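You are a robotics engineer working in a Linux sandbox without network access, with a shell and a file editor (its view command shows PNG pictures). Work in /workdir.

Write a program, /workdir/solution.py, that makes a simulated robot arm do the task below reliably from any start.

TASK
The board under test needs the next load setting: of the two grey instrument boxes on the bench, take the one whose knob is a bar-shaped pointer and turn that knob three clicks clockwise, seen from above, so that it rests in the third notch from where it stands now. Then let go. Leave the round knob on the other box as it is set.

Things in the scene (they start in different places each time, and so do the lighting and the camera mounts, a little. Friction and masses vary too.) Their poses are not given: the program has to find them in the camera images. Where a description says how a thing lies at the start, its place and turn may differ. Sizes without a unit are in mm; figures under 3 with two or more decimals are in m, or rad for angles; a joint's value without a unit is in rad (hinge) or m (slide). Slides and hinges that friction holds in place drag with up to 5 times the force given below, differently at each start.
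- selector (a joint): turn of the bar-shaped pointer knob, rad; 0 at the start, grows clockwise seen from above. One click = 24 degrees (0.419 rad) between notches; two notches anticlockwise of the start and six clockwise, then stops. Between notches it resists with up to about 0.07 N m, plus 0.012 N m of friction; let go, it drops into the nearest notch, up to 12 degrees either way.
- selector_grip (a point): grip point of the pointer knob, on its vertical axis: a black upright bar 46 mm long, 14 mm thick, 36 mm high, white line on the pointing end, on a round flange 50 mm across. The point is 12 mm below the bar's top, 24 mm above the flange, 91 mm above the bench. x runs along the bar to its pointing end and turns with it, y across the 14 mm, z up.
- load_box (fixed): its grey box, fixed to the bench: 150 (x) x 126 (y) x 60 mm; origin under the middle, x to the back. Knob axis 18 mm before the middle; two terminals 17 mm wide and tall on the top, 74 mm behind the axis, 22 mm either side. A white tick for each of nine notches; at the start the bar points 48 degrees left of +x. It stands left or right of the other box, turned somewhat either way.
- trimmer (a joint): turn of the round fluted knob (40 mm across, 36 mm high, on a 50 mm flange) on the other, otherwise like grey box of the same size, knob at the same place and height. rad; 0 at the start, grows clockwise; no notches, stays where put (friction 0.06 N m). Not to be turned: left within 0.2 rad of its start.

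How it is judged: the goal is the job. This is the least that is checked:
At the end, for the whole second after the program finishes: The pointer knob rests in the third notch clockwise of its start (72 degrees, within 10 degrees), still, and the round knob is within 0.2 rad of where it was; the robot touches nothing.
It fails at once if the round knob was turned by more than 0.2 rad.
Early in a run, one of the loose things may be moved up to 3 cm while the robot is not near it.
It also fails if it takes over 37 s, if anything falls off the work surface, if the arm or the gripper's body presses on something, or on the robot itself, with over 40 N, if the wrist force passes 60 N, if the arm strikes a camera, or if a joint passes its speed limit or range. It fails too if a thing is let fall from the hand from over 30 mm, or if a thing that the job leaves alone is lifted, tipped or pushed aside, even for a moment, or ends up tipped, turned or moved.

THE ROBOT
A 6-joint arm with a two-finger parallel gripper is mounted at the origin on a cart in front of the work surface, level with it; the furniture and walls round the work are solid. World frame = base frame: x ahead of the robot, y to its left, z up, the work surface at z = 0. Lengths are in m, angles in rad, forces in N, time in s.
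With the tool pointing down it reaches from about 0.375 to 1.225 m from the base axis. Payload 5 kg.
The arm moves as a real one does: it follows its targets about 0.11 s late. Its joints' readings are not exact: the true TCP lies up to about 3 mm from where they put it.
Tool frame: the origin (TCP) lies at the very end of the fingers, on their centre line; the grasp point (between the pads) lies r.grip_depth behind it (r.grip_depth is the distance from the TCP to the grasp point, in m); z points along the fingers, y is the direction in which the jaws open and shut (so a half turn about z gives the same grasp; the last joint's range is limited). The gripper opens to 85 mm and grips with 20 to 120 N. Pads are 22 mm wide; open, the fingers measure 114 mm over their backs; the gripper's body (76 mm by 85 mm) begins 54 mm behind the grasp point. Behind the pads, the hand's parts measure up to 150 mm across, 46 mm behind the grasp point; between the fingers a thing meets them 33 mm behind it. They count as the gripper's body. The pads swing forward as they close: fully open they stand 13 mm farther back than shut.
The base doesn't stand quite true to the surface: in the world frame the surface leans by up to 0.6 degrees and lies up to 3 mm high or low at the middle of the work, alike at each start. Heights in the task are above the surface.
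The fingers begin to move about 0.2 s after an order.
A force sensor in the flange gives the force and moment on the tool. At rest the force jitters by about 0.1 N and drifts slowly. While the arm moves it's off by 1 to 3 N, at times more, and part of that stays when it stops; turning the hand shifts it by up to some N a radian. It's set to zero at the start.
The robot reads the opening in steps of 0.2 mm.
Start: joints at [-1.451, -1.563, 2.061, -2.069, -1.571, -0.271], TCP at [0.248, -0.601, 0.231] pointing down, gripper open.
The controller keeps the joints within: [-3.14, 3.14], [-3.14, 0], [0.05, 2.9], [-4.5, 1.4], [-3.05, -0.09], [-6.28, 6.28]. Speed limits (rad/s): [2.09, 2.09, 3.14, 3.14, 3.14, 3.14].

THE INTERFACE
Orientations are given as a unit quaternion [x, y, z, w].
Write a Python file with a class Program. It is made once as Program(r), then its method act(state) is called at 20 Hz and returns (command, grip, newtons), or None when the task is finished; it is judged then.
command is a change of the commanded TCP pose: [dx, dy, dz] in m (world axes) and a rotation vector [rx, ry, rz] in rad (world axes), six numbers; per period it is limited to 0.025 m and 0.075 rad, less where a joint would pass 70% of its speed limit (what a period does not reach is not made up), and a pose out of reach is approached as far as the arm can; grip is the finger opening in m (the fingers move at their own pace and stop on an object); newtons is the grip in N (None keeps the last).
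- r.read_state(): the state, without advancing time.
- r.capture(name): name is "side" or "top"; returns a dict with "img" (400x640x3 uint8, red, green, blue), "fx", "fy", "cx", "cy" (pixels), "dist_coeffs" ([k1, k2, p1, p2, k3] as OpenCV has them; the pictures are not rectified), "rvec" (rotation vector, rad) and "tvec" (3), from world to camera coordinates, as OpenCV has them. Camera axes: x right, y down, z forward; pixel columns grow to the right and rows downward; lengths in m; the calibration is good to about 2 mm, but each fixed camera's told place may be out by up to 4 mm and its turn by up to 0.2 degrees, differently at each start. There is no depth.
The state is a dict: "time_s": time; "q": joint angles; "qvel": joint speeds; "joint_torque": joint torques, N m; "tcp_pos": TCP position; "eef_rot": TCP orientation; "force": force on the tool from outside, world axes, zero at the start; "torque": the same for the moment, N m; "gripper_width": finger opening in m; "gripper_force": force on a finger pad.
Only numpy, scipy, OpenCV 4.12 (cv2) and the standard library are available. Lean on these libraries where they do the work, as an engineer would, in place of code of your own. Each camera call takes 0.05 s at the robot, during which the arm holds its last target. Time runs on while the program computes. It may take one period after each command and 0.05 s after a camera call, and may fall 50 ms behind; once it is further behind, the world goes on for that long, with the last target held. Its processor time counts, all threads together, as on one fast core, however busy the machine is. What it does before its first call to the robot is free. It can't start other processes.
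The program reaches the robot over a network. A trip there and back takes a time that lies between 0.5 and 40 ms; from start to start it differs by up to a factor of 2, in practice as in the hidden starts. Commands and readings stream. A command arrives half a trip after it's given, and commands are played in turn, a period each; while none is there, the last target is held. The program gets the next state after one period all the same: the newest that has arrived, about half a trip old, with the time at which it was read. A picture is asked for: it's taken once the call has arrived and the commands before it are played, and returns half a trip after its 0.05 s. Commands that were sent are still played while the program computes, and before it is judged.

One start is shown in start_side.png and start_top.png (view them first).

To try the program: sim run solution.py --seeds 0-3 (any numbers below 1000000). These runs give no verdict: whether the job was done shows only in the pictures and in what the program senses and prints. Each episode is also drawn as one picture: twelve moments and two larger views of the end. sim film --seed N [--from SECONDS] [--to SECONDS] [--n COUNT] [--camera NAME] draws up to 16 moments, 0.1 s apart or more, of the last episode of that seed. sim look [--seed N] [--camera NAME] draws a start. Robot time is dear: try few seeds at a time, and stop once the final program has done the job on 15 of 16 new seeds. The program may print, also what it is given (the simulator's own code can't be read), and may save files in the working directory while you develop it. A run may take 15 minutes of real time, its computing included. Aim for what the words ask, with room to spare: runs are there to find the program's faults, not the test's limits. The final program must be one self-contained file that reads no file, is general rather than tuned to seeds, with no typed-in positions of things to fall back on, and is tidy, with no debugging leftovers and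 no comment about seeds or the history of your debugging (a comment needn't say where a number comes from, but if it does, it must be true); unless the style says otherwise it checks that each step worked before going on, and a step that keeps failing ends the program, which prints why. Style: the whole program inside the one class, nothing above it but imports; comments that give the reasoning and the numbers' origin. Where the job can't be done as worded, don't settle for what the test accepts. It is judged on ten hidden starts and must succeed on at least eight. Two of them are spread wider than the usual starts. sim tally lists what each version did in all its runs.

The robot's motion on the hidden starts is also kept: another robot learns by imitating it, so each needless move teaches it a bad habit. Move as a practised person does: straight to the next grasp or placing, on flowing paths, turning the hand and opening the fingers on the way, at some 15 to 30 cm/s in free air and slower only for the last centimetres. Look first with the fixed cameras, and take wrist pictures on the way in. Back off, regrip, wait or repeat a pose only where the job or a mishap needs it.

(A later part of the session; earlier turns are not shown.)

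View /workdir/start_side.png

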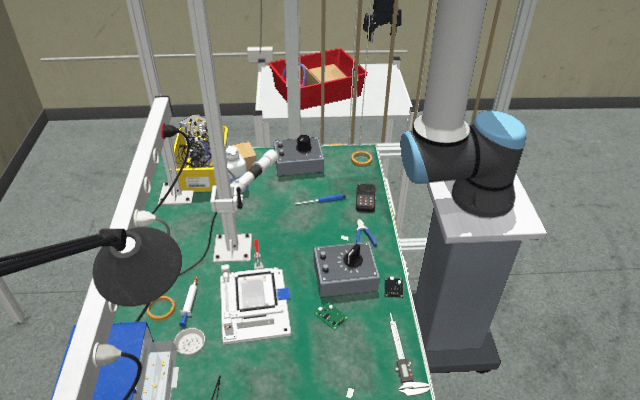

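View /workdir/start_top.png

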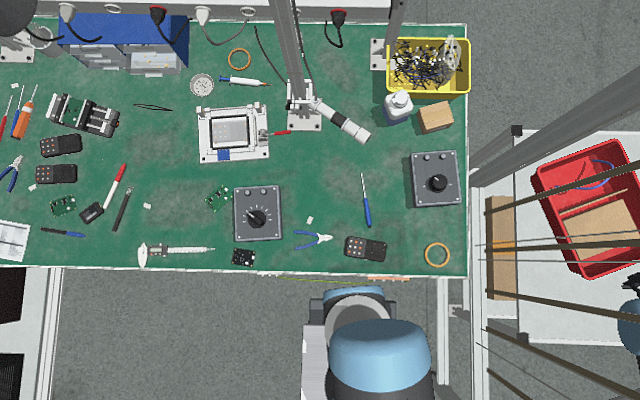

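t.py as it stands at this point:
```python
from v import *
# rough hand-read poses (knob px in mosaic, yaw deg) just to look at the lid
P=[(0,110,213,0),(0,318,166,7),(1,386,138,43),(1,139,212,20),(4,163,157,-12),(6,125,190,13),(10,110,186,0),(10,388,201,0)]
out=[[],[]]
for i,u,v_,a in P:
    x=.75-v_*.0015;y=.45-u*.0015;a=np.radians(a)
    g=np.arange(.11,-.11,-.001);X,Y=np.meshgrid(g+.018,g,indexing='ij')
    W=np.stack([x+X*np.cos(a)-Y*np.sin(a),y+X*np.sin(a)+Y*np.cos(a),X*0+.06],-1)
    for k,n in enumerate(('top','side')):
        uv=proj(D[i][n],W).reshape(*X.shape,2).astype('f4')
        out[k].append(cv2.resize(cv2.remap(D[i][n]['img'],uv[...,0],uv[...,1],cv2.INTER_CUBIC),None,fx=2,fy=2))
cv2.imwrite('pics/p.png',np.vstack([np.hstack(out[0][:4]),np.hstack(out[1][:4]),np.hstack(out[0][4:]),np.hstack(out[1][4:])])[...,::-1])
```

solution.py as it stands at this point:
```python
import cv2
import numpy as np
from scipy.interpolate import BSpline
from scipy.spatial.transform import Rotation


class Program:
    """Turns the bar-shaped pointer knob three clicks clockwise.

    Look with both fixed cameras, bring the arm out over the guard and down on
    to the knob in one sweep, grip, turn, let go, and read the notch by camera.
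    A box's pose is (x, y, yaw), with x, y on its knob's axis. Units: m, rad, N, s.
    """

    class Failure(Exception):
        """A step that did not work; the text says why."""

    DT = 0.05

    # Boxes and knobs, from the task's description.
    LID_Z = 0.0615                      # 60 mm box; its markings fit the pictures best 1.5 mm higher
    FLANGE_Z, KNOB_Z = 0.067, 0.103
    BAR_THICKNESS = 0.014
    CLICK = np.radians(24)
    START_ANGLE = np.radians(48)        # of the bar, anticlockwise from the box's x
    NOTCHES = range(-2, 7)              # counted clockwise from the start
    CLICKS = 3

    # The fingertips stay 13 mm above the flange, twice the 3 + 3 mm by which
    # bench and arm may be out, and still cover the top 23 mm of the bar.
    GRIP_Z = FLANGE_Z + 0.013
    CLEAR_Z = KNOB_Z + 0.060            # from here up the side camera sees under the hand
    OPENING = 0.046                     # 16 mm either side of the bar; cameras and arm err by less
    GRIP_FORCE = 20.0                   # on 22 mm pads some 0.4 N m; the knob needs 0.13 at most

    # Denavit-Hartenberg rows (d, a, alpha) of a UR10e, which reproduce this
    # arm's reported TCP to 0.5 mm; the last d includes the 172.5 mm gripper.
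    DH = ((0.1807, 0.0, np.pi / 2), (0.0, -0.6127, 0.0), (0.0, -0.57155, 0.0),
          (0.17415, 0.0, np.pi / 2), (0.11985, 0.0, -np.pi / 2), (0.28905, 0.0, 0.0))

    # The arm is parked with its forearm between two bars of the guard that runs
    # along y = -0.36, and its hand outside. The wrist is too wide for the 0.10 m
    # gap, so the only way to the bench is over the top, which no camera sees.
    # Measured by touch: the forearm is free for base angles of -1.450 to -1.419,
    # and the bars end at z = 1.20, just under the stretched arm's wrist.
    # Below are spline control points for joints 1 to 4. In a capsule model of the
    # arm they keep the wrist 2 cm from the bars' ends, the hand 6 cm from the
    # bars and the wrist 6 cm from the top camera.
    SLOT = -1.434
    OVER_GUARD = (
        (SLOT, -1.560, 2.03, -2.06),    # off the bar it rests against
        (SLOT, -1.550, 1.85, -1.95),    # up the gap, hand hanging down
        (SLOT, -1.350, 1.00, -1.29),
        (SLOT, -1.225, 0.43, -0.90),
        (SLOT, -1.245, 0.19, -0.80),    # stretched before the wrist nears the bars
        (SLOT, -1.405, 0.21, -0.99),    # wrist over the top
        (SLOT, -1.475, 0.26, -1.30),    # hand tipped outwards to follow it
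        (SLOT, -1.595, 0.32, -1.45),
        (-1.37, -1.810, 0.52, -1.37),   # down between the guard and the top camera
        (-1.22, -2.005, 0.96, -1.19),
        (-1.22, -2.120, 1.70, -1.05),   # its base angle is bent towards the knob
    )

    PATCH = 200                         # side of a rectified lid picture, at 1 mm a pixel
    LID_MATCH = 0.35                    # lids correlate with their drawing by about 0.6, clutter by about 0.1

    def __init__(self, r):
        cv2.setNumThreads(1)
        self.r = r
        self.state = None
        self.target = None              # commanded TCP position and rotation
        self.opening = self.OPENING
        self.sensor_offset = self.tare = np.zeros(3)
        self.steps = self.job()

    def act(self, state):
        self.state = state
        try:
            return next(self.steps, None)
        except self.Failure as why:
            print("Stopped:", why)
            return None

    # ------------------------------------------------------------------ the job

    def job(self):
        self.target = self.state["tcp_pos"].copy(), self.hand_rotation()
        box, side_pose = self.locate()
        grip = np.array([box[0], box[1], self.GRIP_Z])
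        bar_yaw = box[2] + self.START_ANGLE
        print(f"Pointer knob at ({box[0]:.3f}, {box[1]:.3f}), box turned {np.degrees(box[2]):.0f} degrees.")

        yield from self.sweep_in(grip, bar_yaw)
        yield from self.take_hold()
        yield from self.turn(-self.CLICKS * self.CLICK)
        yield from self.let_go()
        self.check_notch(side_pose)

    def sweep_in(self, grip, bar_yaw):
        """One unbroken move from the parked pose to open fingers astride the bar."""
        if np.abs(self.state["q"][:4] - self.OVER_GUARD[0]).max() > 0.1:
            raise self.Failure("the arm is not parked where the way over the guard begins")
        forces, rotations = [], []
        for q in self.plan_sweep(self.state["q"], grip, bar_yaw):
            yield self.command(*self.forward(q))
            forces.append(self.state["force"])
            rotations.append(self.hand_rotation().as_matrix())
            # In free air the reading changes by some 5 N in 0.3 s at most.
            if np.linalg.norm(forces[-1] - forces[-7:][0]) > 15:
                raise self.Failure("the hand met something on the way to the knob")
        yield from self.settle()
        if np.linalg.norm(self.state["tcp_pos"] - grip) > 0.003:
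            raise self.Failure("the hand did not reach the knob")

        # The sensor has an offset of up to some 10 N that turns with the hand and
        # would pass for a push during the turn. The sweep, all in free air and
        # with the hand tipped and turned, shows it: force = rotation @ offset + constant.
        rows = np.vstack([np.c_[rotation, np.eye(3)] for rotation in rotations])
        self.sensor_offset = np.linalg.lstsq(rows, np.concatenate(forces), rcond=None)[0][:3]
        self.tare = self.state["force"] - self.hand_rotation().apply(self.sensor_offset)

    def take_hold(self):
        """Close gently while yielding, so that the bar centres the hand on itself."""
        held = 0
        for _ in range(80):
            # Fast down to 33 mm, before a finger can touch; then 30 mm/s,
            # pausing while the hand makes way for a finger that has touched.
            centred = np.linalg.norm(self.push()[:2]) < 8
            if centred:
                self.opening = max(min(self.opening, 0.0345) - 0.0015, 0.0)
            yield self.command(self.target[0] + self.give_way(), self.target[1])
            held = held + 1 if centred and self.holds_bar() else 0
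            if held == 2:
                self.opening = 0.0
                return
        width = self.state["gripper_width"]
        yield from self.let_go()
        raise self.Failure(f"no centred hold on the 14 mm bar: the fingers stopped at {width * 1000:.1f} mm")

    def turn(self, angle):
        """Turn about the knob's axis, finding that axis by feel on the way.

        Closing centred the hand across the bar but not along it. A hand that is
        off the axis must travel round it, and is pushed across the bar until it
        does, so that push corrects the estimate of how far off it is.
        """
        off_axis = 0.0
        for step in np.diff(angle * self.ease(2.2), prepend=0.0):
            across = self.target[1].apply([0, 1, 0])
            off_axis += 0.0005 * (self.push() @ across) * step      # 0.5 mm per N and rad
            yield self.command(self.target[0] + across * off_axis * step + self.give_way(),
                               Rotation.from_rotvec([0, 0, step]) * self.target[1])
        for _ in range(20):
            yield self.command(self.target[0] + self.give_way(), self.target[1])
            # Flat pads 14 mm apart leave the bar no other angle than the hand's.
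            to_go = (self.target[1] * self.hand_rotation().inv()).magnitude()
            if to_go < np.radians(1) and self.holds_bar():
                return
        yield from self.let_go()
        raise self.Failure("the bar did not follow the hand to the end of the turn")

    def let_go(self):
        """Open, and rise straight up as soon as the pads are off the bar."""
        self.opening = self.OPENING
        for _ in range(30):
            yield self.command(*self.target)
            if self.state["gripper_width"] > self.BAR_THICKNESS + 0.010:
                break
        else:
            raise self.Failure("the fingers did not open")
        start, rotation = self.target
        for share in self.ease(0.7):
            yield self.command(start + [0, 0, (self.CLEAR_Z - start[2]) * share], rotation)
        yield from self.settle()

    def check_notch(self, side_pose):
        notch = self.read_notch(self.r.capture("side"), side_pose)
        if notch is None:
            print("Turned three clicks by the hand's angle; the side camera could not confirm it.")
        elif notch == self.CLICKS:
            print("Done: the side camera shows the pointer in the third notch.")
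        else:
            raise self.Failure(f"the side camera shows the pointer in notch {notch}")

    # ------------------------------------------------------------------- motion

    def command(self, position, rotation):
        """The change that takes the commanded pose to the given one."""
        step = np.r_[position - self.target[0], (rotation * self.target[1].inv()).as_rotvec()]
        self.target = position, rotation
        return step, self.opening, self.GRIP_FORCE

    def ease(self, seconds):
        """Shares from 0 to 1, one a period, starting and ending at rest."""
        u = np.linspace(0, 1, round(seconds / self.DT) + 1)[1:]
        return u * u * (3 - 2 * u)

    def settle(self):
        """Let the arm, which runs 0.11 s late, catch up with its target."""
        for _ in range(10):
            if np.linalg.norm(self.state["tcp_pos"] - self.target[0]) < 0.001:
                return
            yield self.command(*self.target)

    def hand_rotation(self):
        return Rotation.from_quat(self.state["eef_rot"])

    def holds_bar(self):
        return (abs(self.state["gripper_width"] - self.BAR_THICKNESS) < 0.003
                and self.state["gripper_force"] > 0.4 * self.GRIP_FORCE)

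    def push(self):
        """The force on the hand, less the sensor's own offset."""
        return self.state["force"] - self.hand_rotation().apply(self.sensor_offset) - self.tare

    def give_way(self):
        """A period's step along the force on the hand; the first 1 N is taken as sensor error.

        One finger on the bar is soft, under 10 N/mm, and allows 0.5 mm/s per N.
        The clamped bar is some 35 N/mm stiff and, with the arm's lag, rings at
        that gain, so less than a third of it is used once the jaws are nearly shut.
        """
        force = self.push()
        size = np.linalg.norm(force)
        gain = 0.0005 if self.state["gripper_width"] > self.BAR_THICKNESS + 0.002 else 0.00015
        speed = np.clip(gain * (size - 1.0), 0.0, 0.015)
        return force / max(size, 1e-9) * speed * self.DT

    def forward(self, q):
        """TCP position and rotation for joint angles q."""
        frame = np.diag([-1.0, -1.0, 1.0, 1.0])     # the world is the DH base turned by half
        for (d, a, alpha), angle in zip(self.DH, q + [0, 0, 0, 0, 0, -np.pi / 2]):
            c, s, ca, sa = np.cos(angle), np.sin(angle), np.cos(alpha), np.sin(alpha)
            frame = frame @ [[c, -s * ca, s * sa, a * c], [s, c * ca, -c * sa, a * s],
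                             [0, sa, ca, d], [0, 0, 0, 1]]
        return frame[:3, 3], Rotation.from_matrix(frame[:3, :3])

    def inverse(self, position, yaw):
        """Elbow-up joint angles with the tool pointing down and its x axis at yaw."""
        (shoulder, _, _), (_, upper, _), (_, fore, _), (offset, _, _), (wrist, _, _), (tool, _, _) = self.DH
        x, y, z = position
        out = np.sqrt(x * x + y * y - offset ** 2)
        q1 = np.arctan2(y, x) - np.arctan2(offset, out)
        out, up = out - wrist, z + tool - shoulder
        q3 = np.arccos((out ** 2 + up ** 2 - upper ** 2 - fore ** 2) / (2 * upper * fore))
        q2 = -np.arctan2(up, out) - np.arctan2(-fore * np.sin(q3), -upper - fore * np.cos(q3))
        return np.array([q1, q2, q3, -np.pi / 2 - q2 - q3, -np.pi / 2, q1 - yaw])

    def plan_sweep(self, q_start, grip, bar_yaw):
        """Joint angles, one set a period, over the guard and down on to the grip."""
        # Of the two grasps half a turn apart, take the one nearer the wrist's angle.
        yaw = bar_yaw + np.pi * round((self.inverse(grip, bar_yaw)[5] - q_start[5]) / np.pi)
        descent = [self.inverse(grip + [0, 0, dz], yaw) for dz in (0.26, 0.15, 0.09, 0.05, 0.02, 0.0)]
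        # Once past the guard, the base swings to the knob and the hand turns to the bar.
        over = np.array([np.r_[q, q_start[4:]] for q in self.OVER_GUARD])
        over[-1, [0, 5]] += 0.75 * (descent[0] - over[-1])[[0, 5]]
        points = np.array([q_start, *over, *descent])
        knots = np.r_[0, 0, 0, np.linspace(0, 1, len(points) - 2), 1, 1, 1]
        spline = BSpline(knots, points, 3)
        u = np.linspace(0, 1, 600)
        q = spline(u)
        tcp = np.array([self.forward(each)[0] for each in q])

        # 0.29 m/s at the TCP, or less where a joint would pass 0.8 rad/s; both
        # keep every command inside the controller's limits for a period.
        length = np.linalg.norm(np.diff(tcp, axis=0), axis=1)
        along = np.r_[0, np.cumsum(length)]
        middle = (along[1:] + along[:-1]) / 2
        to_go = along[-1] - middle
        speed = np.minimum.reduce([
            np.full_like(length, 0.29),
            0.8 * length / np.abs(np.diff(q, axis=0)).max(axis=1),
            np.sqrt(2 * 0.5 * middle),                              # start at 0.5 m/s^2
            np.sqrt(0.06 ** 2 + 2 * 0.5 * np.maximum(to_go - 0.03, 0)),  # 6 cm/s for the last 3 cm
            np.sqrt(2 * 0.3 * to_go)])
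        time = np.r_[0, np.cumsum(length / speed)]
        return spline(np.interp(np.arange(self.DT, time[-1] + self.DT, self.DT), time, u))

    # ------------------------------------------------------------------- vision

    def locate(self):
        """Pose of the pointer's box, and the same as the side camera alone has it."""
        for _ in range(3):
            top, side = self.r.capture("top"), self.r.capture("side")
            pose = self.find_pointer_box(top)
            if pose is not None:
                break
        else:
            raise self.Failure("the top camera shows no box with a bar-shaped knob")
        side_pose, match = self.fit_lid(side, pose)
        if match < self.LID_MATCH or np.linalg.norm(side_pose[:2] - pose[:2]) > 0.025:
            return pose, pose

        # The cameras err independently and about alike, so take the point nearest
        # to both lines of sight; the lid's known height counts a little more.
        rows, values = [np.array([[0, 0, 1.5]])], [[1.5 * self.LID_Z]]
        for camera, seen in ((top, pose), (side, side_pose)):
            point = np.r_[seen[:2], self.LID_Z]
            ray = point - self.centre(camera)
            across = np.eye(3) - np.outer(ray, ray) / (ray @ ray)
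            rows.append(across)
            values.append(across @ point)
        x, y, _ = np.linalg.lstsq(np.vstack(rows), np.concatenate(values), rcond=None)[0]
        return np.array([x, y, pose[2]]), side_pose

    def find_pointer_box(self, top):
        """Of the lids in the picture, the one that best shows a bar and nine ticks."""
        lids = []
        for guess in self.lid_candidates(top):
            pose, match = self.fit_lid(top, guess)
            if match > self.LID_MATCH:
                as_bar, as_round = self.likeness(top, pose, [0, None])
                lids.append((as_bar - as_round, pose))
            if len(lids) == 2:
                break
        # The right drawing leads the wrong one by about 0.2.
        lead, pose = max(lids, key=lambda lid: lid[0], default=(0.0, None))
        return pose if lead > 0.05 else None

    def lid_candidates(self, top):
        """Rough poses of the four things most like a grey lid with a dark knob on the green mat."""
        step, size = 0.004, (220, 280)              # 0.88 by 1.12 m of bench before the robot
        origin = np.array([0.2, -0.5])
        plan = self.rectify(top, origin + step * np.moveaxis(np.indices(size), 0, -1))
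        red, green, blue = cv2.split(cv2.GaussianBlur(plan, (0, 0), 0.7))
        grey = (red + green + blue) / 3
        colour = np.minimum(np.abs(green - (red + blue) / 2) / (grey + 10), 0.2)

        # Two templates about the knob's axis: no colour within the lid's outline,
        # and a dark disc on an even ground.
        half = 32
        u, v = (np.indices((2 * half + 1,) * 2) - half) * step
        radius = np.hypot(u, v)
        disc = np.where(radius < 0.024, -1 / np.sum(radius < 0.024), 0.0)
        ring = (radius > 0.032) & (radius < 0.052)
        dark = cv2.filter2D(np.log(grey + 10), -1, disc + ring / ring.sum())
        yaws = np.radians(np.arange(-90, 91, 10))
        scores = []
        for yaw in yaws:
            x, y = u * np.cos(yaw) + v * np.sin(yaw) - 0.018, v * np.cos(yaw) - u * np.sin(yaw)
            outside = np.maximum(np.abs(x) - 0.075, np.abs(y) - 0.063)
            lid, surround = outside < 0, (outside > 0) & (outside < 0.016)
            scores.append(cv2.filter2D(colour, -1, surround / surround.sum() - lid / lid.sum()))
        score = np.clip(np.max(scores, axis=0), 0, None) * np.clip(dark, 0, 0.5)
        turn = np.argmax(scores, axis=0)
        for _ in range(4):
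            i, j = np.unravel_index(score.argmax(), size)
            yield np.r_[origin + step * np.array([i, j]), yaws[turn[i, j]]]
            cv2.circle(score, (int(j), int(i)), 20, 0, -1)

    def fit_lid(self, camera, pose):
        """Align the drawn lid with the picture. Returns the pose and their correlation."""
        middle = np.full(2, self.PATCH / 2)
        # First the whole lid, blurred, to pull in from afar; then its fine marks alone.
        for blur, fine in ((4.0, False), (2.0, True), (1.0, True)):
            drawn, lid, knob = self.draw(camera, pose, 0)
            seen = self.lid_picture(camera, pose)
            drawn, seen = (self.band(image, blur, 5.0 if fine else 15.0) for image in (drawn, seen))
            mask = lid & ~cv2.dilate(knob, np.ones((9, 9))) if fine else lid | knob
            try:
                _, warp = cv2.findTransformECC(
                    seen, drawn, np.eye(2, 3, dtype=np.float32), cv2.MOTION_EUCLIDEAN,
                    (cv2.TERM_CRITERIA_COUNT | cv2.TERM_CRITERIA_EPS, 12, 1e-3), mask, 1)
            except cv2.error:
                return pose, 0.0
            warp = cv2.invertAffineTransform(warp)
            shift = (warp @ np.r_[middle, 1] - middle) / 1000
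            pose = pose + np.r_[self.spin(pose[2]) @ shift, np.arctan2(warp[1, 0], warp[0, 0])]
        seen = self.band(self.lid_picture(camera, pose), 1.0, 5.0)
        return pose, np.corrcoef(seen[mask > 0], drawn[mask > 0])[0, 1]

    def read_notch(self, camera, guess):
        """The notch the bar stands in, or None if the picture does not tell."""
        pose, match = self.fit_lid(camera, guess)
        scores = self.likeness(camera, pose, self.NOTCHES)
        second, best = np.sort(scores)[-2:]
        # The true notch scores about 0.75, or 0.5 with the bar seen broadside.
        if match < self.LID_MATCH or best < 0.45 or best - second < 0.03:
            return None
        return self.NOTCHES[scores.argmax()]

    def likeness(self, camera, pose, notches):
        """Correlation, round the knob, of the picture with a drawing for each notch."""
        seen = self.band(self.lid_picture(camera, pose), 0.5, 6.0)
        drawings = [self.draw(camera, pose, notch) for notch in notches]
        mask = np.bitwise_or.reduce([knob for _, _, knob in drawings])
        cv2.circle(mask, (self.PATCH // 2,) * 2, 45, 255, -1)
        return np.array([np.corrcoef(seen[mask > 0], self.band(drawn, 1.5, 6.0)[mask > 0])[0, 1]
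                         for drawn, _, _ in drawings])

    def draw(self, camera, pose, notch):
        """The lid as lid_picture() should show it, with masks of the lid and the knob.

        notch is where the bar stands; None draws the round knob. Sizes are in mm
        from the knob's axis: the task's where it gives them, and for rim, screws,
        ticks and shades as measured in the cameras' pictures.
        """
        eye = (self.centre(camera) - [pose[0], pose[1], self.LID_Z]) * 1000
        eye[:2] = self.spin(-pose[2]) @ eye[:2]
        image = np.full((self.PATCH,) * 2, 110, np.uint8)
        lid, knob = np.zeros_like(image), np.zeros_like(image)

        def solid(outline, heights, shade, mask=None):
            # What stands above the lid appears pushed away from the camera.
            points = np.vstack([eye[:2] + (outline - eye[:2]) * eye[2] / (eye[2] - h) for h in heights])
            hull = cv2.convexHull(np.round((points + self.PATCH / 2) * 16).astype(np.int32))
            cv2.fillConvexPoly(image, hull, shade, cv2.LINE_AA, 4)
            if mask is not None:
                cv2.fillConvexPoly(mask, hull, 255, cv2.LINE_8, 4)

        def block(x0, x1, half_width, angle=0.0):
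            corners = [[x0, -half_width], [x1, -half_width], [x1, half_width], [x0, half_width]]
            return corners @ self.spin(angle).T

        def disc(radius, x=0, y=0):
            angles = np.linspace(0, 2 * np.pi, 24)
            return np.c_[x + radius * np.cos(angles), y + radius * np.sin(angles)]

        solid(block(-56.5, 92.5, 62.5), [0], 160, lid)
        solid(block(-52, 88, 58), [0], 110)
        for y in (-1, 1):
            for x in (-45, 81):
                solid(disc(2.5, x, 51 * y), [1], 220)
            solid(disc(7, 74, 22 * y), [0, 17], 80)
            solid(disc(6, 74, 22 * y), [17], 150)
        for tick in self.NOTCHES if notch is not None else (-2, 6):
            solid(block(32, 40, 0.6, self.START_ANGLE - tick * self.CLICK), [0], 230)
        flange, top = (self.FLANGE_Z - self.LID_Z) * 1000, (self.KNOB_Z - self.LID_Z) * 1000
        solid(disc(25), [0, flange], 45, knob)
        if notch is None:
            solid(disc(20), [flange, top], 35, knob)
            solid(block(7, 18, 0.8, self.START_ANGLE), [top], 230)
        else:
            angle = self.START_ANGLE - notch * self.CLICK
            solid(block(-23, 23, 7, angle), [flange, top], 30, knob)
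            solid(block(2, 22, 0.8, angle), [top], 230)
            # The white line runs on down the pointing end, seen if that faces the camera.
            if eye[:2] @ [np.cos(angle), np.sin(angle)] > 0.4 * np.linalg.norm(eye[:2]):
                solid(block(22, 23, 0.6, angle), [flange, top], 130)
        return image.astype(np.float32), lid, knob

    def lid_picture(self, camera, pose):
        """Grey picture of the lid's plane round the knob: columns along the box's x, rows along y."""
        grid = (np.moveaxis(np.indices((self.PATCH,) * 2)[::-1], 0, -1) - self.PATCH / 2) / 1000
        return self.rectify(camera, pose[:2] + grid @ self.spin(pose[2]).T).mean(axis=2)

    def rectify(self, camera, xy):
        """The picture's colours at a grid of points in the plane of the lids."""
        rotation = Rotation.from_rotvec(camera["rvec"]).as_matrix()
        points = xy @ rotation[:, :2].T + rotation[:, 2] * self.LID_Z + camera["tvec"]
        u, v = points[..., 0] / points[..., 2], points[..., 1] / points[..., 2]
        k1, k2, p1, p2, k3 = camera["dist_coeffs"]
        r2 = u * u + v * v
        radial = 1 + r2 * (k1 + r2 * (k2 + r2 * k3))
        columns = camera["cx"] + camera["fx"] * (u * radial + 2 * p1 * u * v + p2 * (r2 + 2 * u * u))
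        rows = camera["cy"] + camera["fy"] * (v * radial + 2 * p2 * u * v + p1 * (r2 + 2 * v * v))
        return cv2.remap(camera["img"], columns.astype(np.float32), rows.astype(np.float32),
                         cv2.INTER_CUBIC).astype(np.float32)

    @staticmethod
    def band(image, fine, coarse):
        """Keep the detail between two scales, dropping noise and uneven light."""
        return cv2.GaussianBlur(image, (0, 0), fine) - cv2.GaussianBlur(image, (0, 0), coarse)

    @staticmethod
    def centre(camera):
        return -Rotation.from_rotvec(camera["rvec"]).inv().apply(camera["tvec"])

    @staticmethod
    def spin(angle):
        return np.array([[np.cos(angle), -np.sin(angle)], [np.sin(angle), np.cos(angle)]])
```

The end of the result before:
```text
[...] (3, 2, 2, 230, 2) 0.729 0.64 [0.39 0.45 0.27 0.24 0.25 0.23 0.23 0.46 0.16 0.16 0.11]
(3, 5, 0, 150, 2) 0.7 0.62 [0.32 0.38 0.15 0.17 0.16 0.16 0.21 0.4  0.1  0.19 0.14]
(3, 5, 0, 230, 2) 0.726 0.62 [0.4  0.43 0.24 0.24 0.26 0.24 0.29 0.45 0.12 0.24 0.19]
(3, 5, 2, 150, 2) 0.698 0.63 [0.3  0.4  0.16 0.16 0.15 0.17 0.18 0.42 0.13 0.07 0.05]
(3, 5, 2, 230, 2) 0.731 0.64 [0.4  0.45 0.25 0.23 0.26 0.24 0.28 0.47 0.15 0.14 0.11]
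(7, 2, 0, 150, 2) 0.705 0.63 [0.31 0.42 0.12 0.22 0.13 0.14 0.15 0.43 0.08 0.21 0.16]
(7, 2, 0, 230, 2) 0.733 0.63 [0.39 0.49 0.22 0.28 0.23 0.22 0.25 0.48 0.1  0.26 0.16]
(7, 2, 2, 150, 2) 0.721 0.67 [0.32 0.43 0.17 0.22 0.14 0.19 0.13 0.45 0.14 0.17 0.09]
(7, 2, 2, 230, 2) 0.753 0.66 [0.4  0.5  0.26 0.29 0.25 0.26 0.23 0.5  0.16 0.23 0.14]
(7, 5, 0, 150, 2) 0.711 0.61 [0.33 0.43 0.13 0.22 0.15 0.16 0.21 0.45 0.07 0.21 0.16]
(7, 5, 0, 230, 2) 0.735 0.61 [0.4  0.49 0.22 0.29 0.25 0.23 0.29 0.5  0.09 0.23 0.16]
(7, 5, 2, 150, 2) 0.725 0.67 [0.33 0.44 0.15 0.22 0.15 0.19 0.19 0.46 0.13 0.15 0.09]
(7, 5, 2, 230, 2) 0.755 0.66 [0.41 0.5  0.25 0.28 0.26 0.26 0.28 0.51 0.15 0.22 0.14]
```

```bash
cd /workdir; python - <<'E'
s=open('tune.py').read()
s=s.replace("disc(self.T[0], -23 + self.T[0]), disc(7, 5), disc(self.T[1], 23 - self.T[1])])","disc(7, -16), disc(7, 5), disc(4, 19)])    # rounded, tapering to the tip").replace("top - self.T[2]","top").replace("self.T[4]","2").replace("self.T[3]","230")
s=s.replace("scores about 0.75, or 0.5 with the bar seen broadside","scores 0.6 or more and leads the next by about 0.1 or more")
s=s.replace("for rim, screws,\n        ticks and shades as measured","for rim, screws,\n        ticks, the bar's ends and the shades as judged")
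open('solution.py','w').write(s)
E
sed -n 1,205p solution.py; sim run solution.py --seeds 200-203
```

```text
import cv2
import numpy as np
from scipy.interpolate import BSpline
from scipy.spatial.transform import Rotation


class Program:
    """Turns the bar-shaped pointer knob three clicks clockwise.

    Look with both fixed cameras, bring the arm out over the guard and down on
    to the knob in one sweep, grip, turn, let go, and read the notch by camera.
    A box's pose is (x, y, yaw), with x, y on its knob's axis. Units: m, rad, N, s.
    """

    class Failure(Exception):
        """A step that did not work; the text says why."""

    DT = 0.05

    # Boxes and knobs, from the task's description.
    LID_Z = 0.0615                      # 60 mm box; its markings fit the pictures best 1.5 mm higher
    FLANGE_Z, KNOB_Z = 0.067, 0.103
    BAR_THICKNESS = 0.014
    CLICK = np.radians(24)
    START_ANGLE = np.radians(48)        # of the bar, anticlockwise from the box's x
    NOTCHES = range(-2, 7)              # counted clockwise from the start
    CLICKS = 3

    # The fingertips stay 13 mm above the flange, twice the 3 + 3 mm by which
    # bench and arm may be out, and still cover the top 23 mm of the bar.
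    GRIP_Z = FLANGE_Z + 0.013
    CLEAR_Z = KNOB_Z + 0.060            # from here up the side camera sees under the hand
    OPENING = 0.046                     # 16 mm either side of the bar; cameras and arm err by less
    GRIP_FORCE = 20.0                   # on 22 mm pads some 0.4 N m; the knob needs 0.13 at most

    # Denavit-Hartenberg rows (d, a, alpha) of a UR10e, which reproduce this
    # arm's reported TCP to 0.5 mm; the last d includes the 172.5 mm gripper.
    DH = ((0.1807, 0.0, np.pi / 2), (0.0, -0.6127, 0.0), (0.0, -0.57155, 0.0),
          (0.17415, 0.0, np.pi / 2), (0.11985, 0.0, -np.pi / 2), (0.28905, 0.0, 0.0))

    # The arm is parked with its forearm between two bars of the guard that runs
    # along y = -0.36, and its hand outside. The wrist is too wide for the 0.10 m
    # gap, so the only way to the bench is over the top, which no camera sees.
    # Measured by touch: the forearm is free for base angles of -1.450 to -1.419,
    # and the bars end at z = 1.20, just under the stretched arm's wrist.
    # Below are spline control points for joints 1 to 4. In a capsule model of the
    # arm they keep the wrist 2 cm from the bars' ends, the hand 6 cm from the
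    # bars and the wrist 6 cm from the top camera.
    SLOT = -1.434
    OVER_GUARD = (
        (SLOT, -1.560, 2.03, -2.06),    # off the bar it rests against
        (SLOT, -1.550, 1.85, -1.95),    # up the gap, hand hanging down
        (SLOT, -1.350, 1.00, -1.29),
        (SLOT, -1.225, 0.43, -0.90),
        (SLOT, -1.245, 0.19, -0.80),    # stretched before the wrist nears the bars
        (SLOT, -1.405, 0.21, -0.99),    # wrist over the top
        (SLOT, -1.475, 0.26, -1.30),    # hand tipped outwards to follow it
        (SLOT, -1.595, 0.32, -1.45),
        (-1.37, -1.810, 0.52, -1.37),   # down between the guard and the top camera
        (-1.22, -2.005, 0.96, -1.19),
        (-1.22, -2.120, 1.70, -1.05),   # its base angle is bent towards the knob
    )

    PATCH = 200                         # side of a rectified lid picture, at 1 mm a pixel
    LID_MATCH = 0.35                    # lids correlate with their drawing by about 0.6, clutter by about 0.1

    def __init__(self, r):
        cv2.setNumThreads(1)
        self.r = r
        self.state = None
        self.target = None              # commanded TCP position and rotation
        self.opening = self.OPENING
        self.sensor_offset = self.tare = np.zeros(3)
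        self.steps = self.job()

    def act(self, state):
        self.state = state
        try:
            return next(self.steps, None)
        except self.Failure as why:
            print("Stopped:", why)
            return None

    # ------------------------------------------------------------------ the job

    def job(self):
        self.target = self.state["tcp_pos"].copy(), self.hand_rotation()
        box, side_pose = self.locate()
        grip = np.array([box[0], box[1], self.GRIP_Z])
        bar_yaw = box[2] + self.START_ANGLE
        print(f"Pointer knob at ({box[0]:.3f}, {box[1]:.3f}), box turned {np.degrees(box[2]):.0f} degrees.")

        yield from self.sweep_in(grip, bar_yaw)
        yield from self.take_hold()
        yield from self.turn(-self.CLICKS * self.CLICK)
        yield from self.let_go()
        self.check_notch(side_pose)

    def sweep_in(self, grip, bar_yaw):
        """One unbroken move from the parked pose to open fingers astride the bar."""
        if np.abs(self.state["q"][:4] - self.OVER_GUARD[0]).max() > 0.1:
            raise self.Failure("the arm is not parked where the way over the guard begins")
        forces, rotations = [], []
        for q in self.plan_sweep(self.state["q"], grip, bar_yaw):
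            yield self.command(*self.forward(q))
            forces.append(self.state["force"])
            rotations.append(self.hand_rotation().as_matrix())
            # In free air the reading changes by some 5 N in 0.3 s at most.
            if np.linalg.norm(forces[-1] - forces[-7:][0]) > 15:
                raise self.Failure("the hand met something on the way to the knob")
        yield from self.settle()
        if np.linalg.norm(self.state["tcp_pos"] - grip) > 0.003:
            raise self.Failure("the hand did not reach the knob")

        # The sensor has an offset of up to some 10 N that turns with the hand and
        # would pass for a push during the turn. The sweep, all in free air and
        # with the hand tipped and turned, shows it: force = rotation @ offset + constant.
        rows = np.vstack([np.c_[rotation, np.eye(3)] for rotation in rotations])
        self.sensor_offset = np.linalg.lstsq(rows, np.concatenate(forces), rcond=None)[0][:3]
        self.tare = self.state["force"] - self.hand_rotation().apply(self.sensor_offset)

    def take_hold(self):
        """Close gently while yielding, so that the bar centres the hand on itself."""
        for _ in range(80):
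            # Fast down to 31 mm, before a finger can touch; then 14 mm/s, which the
            # hand can follow with about 15 N on the finger that touches first.
            self.opening = max(min(self.opening - 0.0007, 0.031), 0.0)
            yield self.command(self.target[0] + self.give_way(), self.target[1])
            if self.holds_bar() and np.linalg.norm(self.push()[:2]) < 8:
                self.opening = 0.0
                return
        width = self.state["gripper_width"]
        yield from self.let_go()
        raise self.Failure(f"no centred hold on the 14 mm bar: the fingers stopped at {width * 1000:.1f} mm")

    def turn(self, angle):
        """Turn about the knob's axis, finding that axis by feel on the way.

        Closing centred the hand across the bar but not along it. A hand that is
        off the axis must travel round it, and is pushed across the bar until it
        does, so that push corrects the estimate of how far off it is.
        """
        off_axis = 0.0
        for step in np.diff(angle * self.ease(2.2), prepend=0.0):
            across = self.target[1].apply([0, 1, 0])
            off_axis += 0.0005 * (self.push() @ across) * step      # 0.5 mm per N and rad
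            yield self.command(self.target[0] + across * off_axis * step + self.give_way(),
                               Rotation.from_rotvec([0, 0, step]) * self.target[1])
        for _ in range(20):
            yield self.command(self.target[0] + self.give_way(), self.target[1])
            # Flat pads 14 mm apart leave the bar no other angle than the hand's.
            to_go = (self.target[1] * self.hand_rotation().inv()).magnitude()
            if to_go < np.radians(1) and self.holds_bar():
                return
        yield from self.let_go()
        raise self.Failure("the bar did not follow the hand to the end of the turn")

    def let_go(self):
        """Open, and rise straight up as soon as the pads are off the bar."""
        self.opening = self.OPENING
        for _ in range(30):
            yield self.command(*self.target)
            if self.state["gripper_width"] > self.BAR_THICKNESS + 0.010:
                break
        else:
            raise self.Failure("the fingers did not open")
        start, rotation = self.target
        for share in self.ease(0.7):
            yield self.command(start + [0, 0, (self.CLEAR_Z - start[2]) * share], rotation)
        yield from self.settle()

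    def check_notch(self, side_pose):
        notch = self.read_notch(self.r.capture("side"), side_pose)
        if notch is None:
            print("Turned three clicks by the hand's angle; the side camera could not confirm it.")
        elif notch == self.CLICKS:
            print("Done: the side camera shows the pointer in the third notch.")
        else:
            raise self.Failure(f"the side camera shows the pointer in notch {notch}")

    # ------------------------------------------------------------------- motion

    def command(self, position, rotation):
        """The change that takes the commanded pose to the given one."""
        step = np.r_[position - self.target[0], (rotation * self.target[1].inv()).as_rotvec()]
        self.target = position, rotation
        return step, self.opening, self.GRIP_FORCE

    def ease(self, seconds):
        """Shares from 0 to 1, one a period, starting and ending at rest."""
        u = np.linspace(0, 1, round(seconds / self.DT) + 1)[1:]
        return u * u * (3 - 2 * u)

    def settle(self):
        """Let the arm, which runs 0.11 s late, catch up with its target."""
        for _ in range(10):
            if np.linalg.norm(self.state["tcp_pos"] - self.target[0]) < 0.001:
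                return
            yield self.command(*self.target)

    def hand_rotation(self):
        return Rotation.from_quat(self.state["eef_rot"])

    def holds_bar(self):
        return (abs(self.state["gripper_width"] - self.BAR_THICKNESS) < 0.003
seed 200: ran (17.11 s, 0.2 s of it while the program computed)
  peaks (forces smoothed over 0.04 s; joint_speed as a share of its limit): {'wrist_N': 4.63, 'joint_speed': 0.27}
  printed:
    Pointer knob at (0.489, 0.275), box turned 5 degrees.
    Done: the side camera shows the pointer in the third notch.
seed 201: ran (17.35 s, 0.44 s of it while the program computed)
  peaks (forces smoothed over 0.04 s; joint_speed as a share of its limit): {'wrist_N': 14.45, 'joint_speed': 0.27}
  printed:
    Pointer knob at (0.448, 0.209), box turned -2 degrees.
    Done: the side camera shows the pointer in the third notch.
seed 202: ran (17.2 s, 0.24 s of it while the program computed)
  peaks (forces smoothed over 0.04 s; joint_speed as a share of its limit): {'wrist_N': 20.35, 'joint_speed': 0.27}
  printed:
    Pointer knob at (0.487, 0.168), box turned -1 degrees.
    Done: the side camera shows the pointer in the third notch.
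seed 203: ran (17.37 s, 0.21 s of it while the program computed)
  peaks (forces smoothed over 0.04 s; joint_speed as a share of its limit): {'wrist_N': 18.18, 'joint_speed': 0.27}
  printed:
    Pointer knob at (0.467, 0.144), box turned -19 degrees.
    Done: the side camera shows the pointer in the third notch.
seed 200 drawn, picture: /workdir/pics/film_29_200.png
seed 201 drawn, picture: /workdir/pics/film_29_201.png
seed 202 drawn, picture: /workdir/pics/film_29_202.png
seed 203 drawn, picture: /workdir/pics/film_29_203.png
4 run
```

```bash
cd /workdir; sim run solution.py --seeds 204-209 | grep -v drawn; sim run solution.py --seeds 210-215 | grep -v drawn; sim tally solution.py; ls pics | grep _2[01][0-9].png
```

```text
seed 204: ran (17.6 s, 0.24 s of it while the program computed)
  peaks (forces smoothed over 0.04 s; joint_speed as a share of its limit): {'wrist_N': 16.66, 'joint_speed': 0.27}
  printed:
    Pointer knob at (0.470, 0.311), box turned -5 degrees.
    Done: the side camera shows the pointer in the third notch.
seed 205: ran (17.45 s, 0.64 s of it while the program computed)
  peaks (forces smoothed over 0.04 s; joint_speed as a share of its limit): {'wrist_N': 14.97, 'joint_speed': 0.27}
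  printed:
    Pointer knob at (0.511, 0.129), box turned -4 degrees.
    Done: the side camera shows the pointer in the third notch.
seed 206: ran (17.67 s, 0.31 s of it while the program computed)
  peaks (forces smoothed over 0.04 s; joint_speed as a share of its limit): {'wrist_N': 16.54, 'joint_speed': 0.27}
  printed:
    Pointer knob at (0.437, 0.299), box turned -4 degrees.
    Done: the side camera shows the pointer in the third notch.
seed 207: ran (17.22 s, 0.26 s of it while the program computed)
  peaks (forces smoothed over 0.04 s; joint_speed as a share of its limit): {'wrist_N': 9.81, 'joint_speed': 0.27}
  printed:
    Pointer knob at (0.389, 0.298), box turned 41 degrees.
    Done: the side camera shows the pointer in the third notch.
seed 208: ran (17.43 s, 0.33 s of it while the program computed)
  peaks (forces smoothed over 0.04 s; joint_speed as a share of its limit): {'wrist_N': 24.05, 'joint_speed': 0.27}
  printed:
    Pointer knob at (0.422, 0.246), box turned 16 degrees.
    Done: the side camera shows the pointer in the third notch.
seed 209: ran (16.89 s, 0.28 s of it while the program computed)
  peaks (forces smoothed over 0.04 s; joint_speed as a share of its limit): {'wrist_N': 19.63, 'joint_speed': 0.27}
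  printed:
    Pointer knob at (0.456, -0.126), box turned -18 degrees.
    Done: the side camera shows the pointer in the third notch.
6 run
seed 210: ran (16.87 s, 0.27 s of it while the program computed)
  peaks (forces smoothed over 0.04 s; joint_speed as a share of its limit): {'wrist_N': 18.93, 'joint_speed': 0.27}
  printed:
    Pointer knob at (0.547, -0.060), box turned 36 degrees.
    Done: the side camera shows the pointer in the third notch.
seed 211: ran (17.36 s, 0.25 s of it while the program computed)
  peaks (forces smoothed over 0.04 s; joint_speed as a share of its limit): {'wrist_N': 16.98, 'joint_speed': 0.27}
  printed:
    Pointer knob at (0.452, 0.299), box turned 3 degrees.
    Done: the side camera shows the pointer in the third notch.
seed 212: ran (16.83 s, 0.23 s of it while the program computed)
  peaks (forces smoothed over 0.04 s; joint_speed as a share of its limit): {'wrist_N': 24.74, 'joint_speed': 0.27}
  printed:
    Pointer knob at (0.494, -0.172), box turned -6 degrees.
    Done: the side camera shows the pointer in the third notch.
seed 213: ran (16.87 s, 0.32 s of it while the program computed)
  peaks (forces smoothed over 0.04 s; joint_speed as a share of its limit): {'wrist_N': 17.8, 'joint_speed': 0.27}
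  printed:
    Pointer knob at (0.480, -0.081), box turned 2 degrees.
    Done: the side camera shows the pointer in the third notch.
seed 214: ran (17.37 s, 0.27 s of it while the program computed)
  peaks (forces smoothed over 0.04 s; joint_speed as a share of its limit): {'wrist_N': 17.89, 'joint_speed': 0.27}
  printed:
    Pointer knob at (0.480, 0.254), box turned 11 degrees.
    Done: the side camera shows the pointer in the third notch.
seed 215: ran (17.1 s, 0.29 s of it while the program computed)
  peaks (forces smoothed over 0.04 s; joint_speed as a share of its limit): {'wrist_N': 26.55, 'joint_speed': 0.27}
  printed:
    Pointer knob at (0.461, 0.075), box turned 18 degrees.
    Done: the side camera shows the pointer in the third notch.
6 run
version 1, cap.py: 12 runs, on seeds 0-11; peak wrist force 0 N, highest fall 0 mm, largest shift of a thing to be left alone 0 mm
version 2, probe.py: 1 runs, on seeds 0; peak wrist force 0 N, highest fall 0 mm, largest shift of a thing to be left alone 0 mm
version 3, probe.py: 1 runs, on seeds 0; peak wrist force 1 N, highest fall 0 mm, largest shift of a thing to be left alone 0 mm
version 4, probe.py: 1 runs, on seeds 0; peak wrist force 1 N, highest fall 0 mm, largest shift of a thing to be left alone 0 mm
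version 5, probe.py: 1 runs, on seeds 1; peak wrist force 2 N, highest fall 0 mm, largest shift of a thing to be left alone 0 mm
version 6, dbg.py: 1 runs, on seeds 0; peak wrist force 17 N, highest fall 0 mm, largest shift of a thing to be left alone 0 mm
version 7, stress.py: 1 runs, on seeds 1; peak wrist force 38 N, highest fall 0 mm, largest shift of a thing to be left alone 0 mm
version 8, stress.py: 1 runs, on seeds 1; peak wrist force 32 N, highest fall 0 mm, largest shift of a thing to be left alone 0 mm
version 9, solution.py: 4 runs, on seeds 100-103; peak wrist force 43 N, highest fall 0 mm, largest shift of a thing to be left alone 0 mm
version 10, dbg.py: 2 runs, on seeds 101,103; peak wrist force 43 N, highest fall 0 mm, largest shift of a thing to be left alone 0 mm
version 11, solution.py as it stands: 16 runs, on seeds 200-215; peak wrist force 27 N, highest fall 0 mm, largest shift of a thing to be left alone 0 mm
film_29_200.png
film_29_201.png
film_29_202.png
film_29_203.png
film_35_204.png
film_35_205.png
film_35_206.png
film_35_207.png
film_35_208.png
film_35_209.png
film_41_210.png
film_41_211.png
film_41_212.png
film_41_213.png
film_41_214.png
film_41_215.png
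```

```bash
cd /workdir; python - <<'E'
import cv2,glob,numpy as np
F=sorted(glob.glob('pics/film_*_2[01][0-9].png'),key=lambda f:f[-7:])
I=[cv2.resize(cv2.imread(f)[825:1015,800:990],(456,456),interpolation=cv2.INTER_CUBIC) for f in F]
I=[cv2.putText(cv2.convertScaleAbs(i,alpha=1.6),f[-7:-4],(5,25),0,.8,(0,255,255),2) for i,f in zip(I,F)]
cv2.imwrite('pics/p.png',np.vstack([np.hstack(I[i:i+4]) for i in range(0,16,4)]))
E
sed -n 205,275p solution.py
```

View /workdir/pics/p.png

```text
        return (abs(self.state["gripper_width"] - self.BAR_THICKNESS) < 0.003
                and self.state["gripper_force"] > 0.4 * self.GRIP_FORCE)

    def push(self):
        """The force on the hand, less the sensor's own offset."""
        return self.state["force"] - self.hand_rotation().apply(self.sensor_offset) - self.tare

    def give_way(self):
        """A period's step along the force on the hand; the first 1 N is taken as sensor error.

        One finger on the bar is soft, under 10 N/mm, and allows 0.5 mm/s per N.
        The clamped bar is some 35 N/mm stiff and, with the arm's lag, rings at
        that gain, so less than a third of it is used once the jaws are nearly shut.
        """
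        force = self.push()
        size = np.linalg.norm(force)
        gain = 0.0005 if self.state["gripper_width"] > self.BAR_THICKNESS + 0.002 else 0.00015
        speed = np.clip(gain * (size - 1.0), 0.0, 0.015)
        return force / max(size, 1e-9) * speed * self.DT

    def forward(self, q):
        """TCP position and rotation for joint angles q."""
        frame = np.diag([-1.0, -1.0, 1.0, 1.0])     # the world is the DH base turned by half
        for (d, a, alpha), angle in zip(self.DH, q + [0, 0, 0, 0, 0, -np.pi / 2]):
            c, s, ca, sa = np.cos(angle), np.sin(angle), np.cos(alpha), np.sin(alpha)
            frame = frame @ [[c, -s * ca, s * sa, a * c], [s, c * ca, -c * sa, a * s],
                             [0, sa, ca, d], [0, 0, 0, 1]]
        return frame[:3, 3], Rotation.from_matrix(frame[:3, :3])

    def inverse(self, position, yaw):
        """Elbow-up joint angles with the tool pointing down and its x axis at yaw."""
        (shoulder, _, _), (_, upper, _), (_, fore, _), (offset, _, _), (wrist, _, _), (tool, _, _) = self.DH
        x, y, z = position
        out = np.sqrt(x * x + y * y - offset ** 2)
        q1 = np.arctan2(y, x) - np.arctan2(offset, out)
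        out, up = out - wrist, z + tool - shoulder
        q3 = np.arccos((out ** 2 + up ** 2 - upper ** 2 - fore ** 2) / (2 * upper * fore))
        q2 = -np.arctan2(up, out) - np.arctan2(-fore * np.sin(q3), -upper - fore * np.cos(q3))
        return np.array([q1, q2, q3, -np.pi / 2 - q2 - q3, -np.pi / 2, q1 - yaw])

    def plan_sweep(self, q_start, grip, bar_yaw):
        """Joint angles, one set a period, over the guard and down on to the grip."""
        # Of the two grasps half a turn apart, take the one nearer the wrist's angle.
        yaw = bar_yaw + np.pi * round((self.inverse(grip, bar_yaw)[5] - q_start[5]) / np.pi)
        descent = [self.inverse(grip + [0, 0, dz], yaw) for dz in (0.26, 0.15, 0.09, 0.05, 0.02, 0.0)]
        # Once past the guard, the base swings to the knob and the hand turns to the bar.
        over = np.array([np.r_[q, q_start[4:]] for q in self.OVER_GUARD])
        over[-1, [0, 5]] += 0.75 * (descent[0] - over[-1])[[0, 5]]
        points = np.array([q_start, *over, *descent])
        knots = np.r_[0, 0, 0, np.linspace(0, 1, len(points) - 2), 1, 1, 1]
        spline = BSpline(knots, points, 3)
        u = np.linspace(0, 1, 600)
        q = spline(u)
        tcp = np.array([self.forward(each)[0] for each in q])

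        # 0.29 m/s at the TCP, or less where a joint would pass 0.8 rad/s; both
        # keep every command inside the controller's limits for a period.
        length = np.linalg.norm(np.diff(tcp, axis=0), axis=1)
        along = np.r_[0, np.cumsum(length)]
        middle = (along[1:] + along[:-1]) / 2
        to_go = along[-1] - middle
        speed = np.minimum.reduce([
            np.full_like(length, 0.29),
            0.8 * length / np.abs(np.diff(q, axis=0)).max(axis=1),
            np.sqrt(2 * 0.5 * middle),                              # start at 0.5 m/s^2
            np.sqrt(0.06 ** 2 + 2 * 0.5 * np.maximum(to_go - 0.03, 0)),  # 6 cm/s for the last 3 cm
            np.sqrt(2 * 0.3 * to_go)])
        time = np.r_[0, np.cumsum(length / speed)]
        return spline(np.interp(np.arange(self.DT, time[-1] + self.DT, self.DT), time, u))

    # ------------------------------------------------------------------- vision
```

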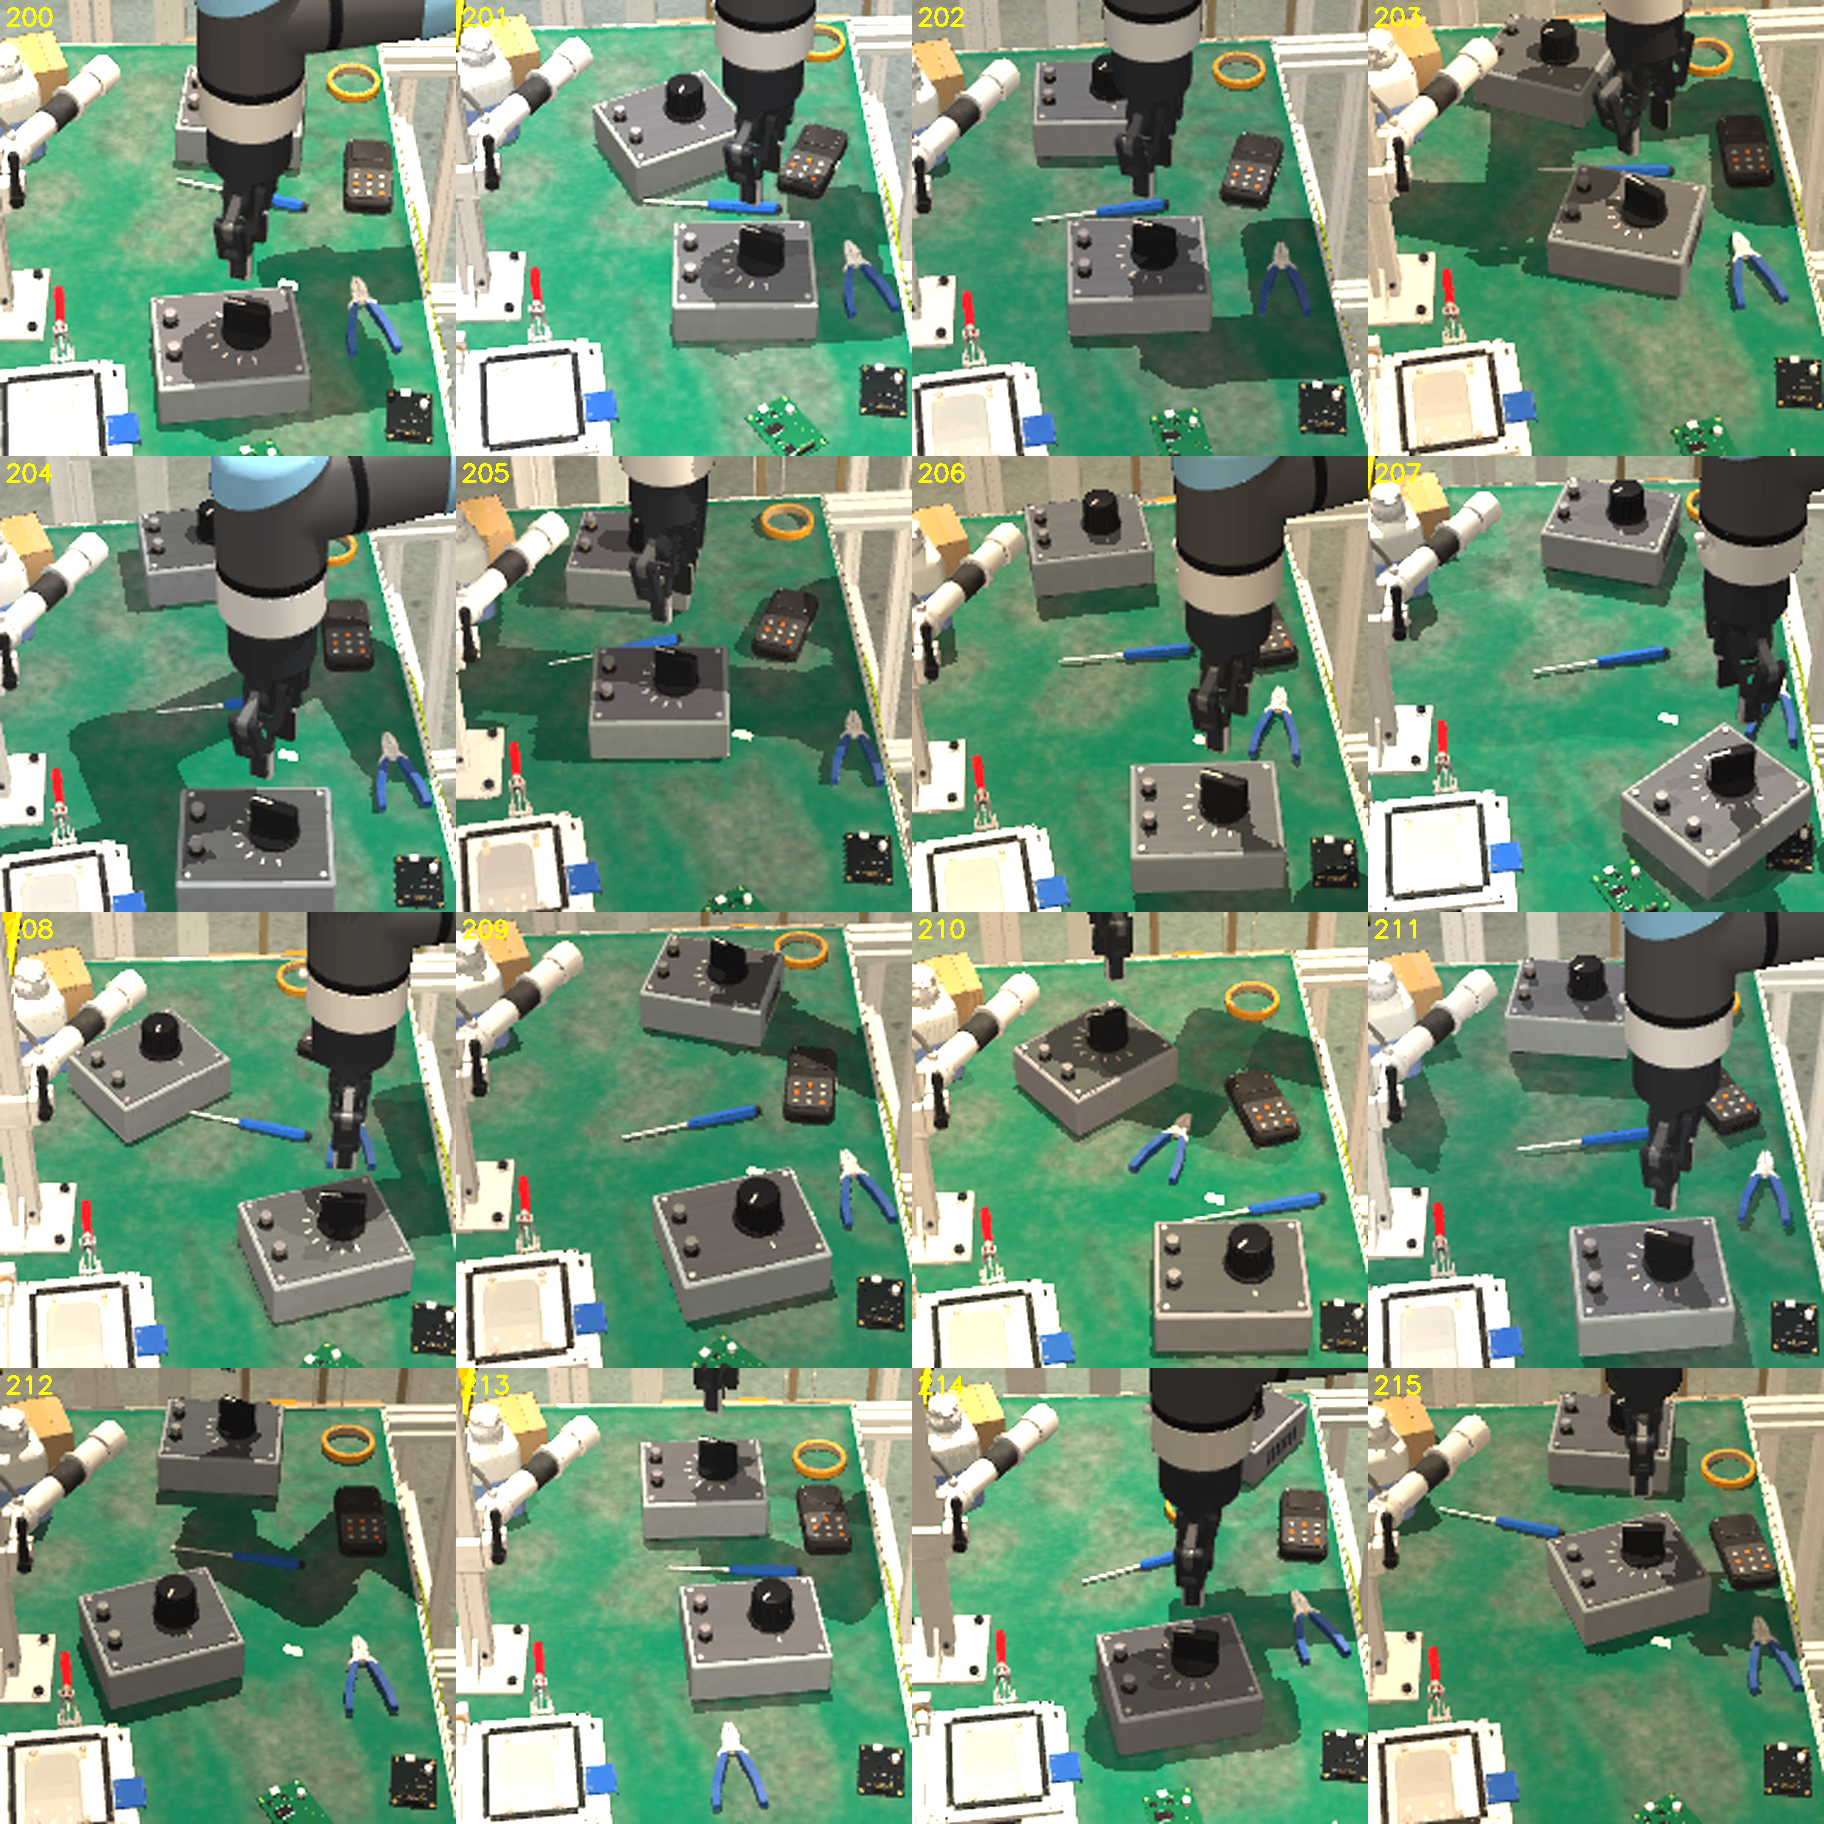

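```bash
cd /workdir; sed -i 's/is soft, under 10 N\/mm, and/is soft, about 10 N\/mm, and/' solution.py; mkdir -p dev; for f in *.py *.sh *.npy data logs; do [ $f = solution.py ] || mv $f dev/; done; python -c "import solution; solution.Program(None)"; ls
```

```text
dev
pics
solution.py
start_side.png
start_top.png
```

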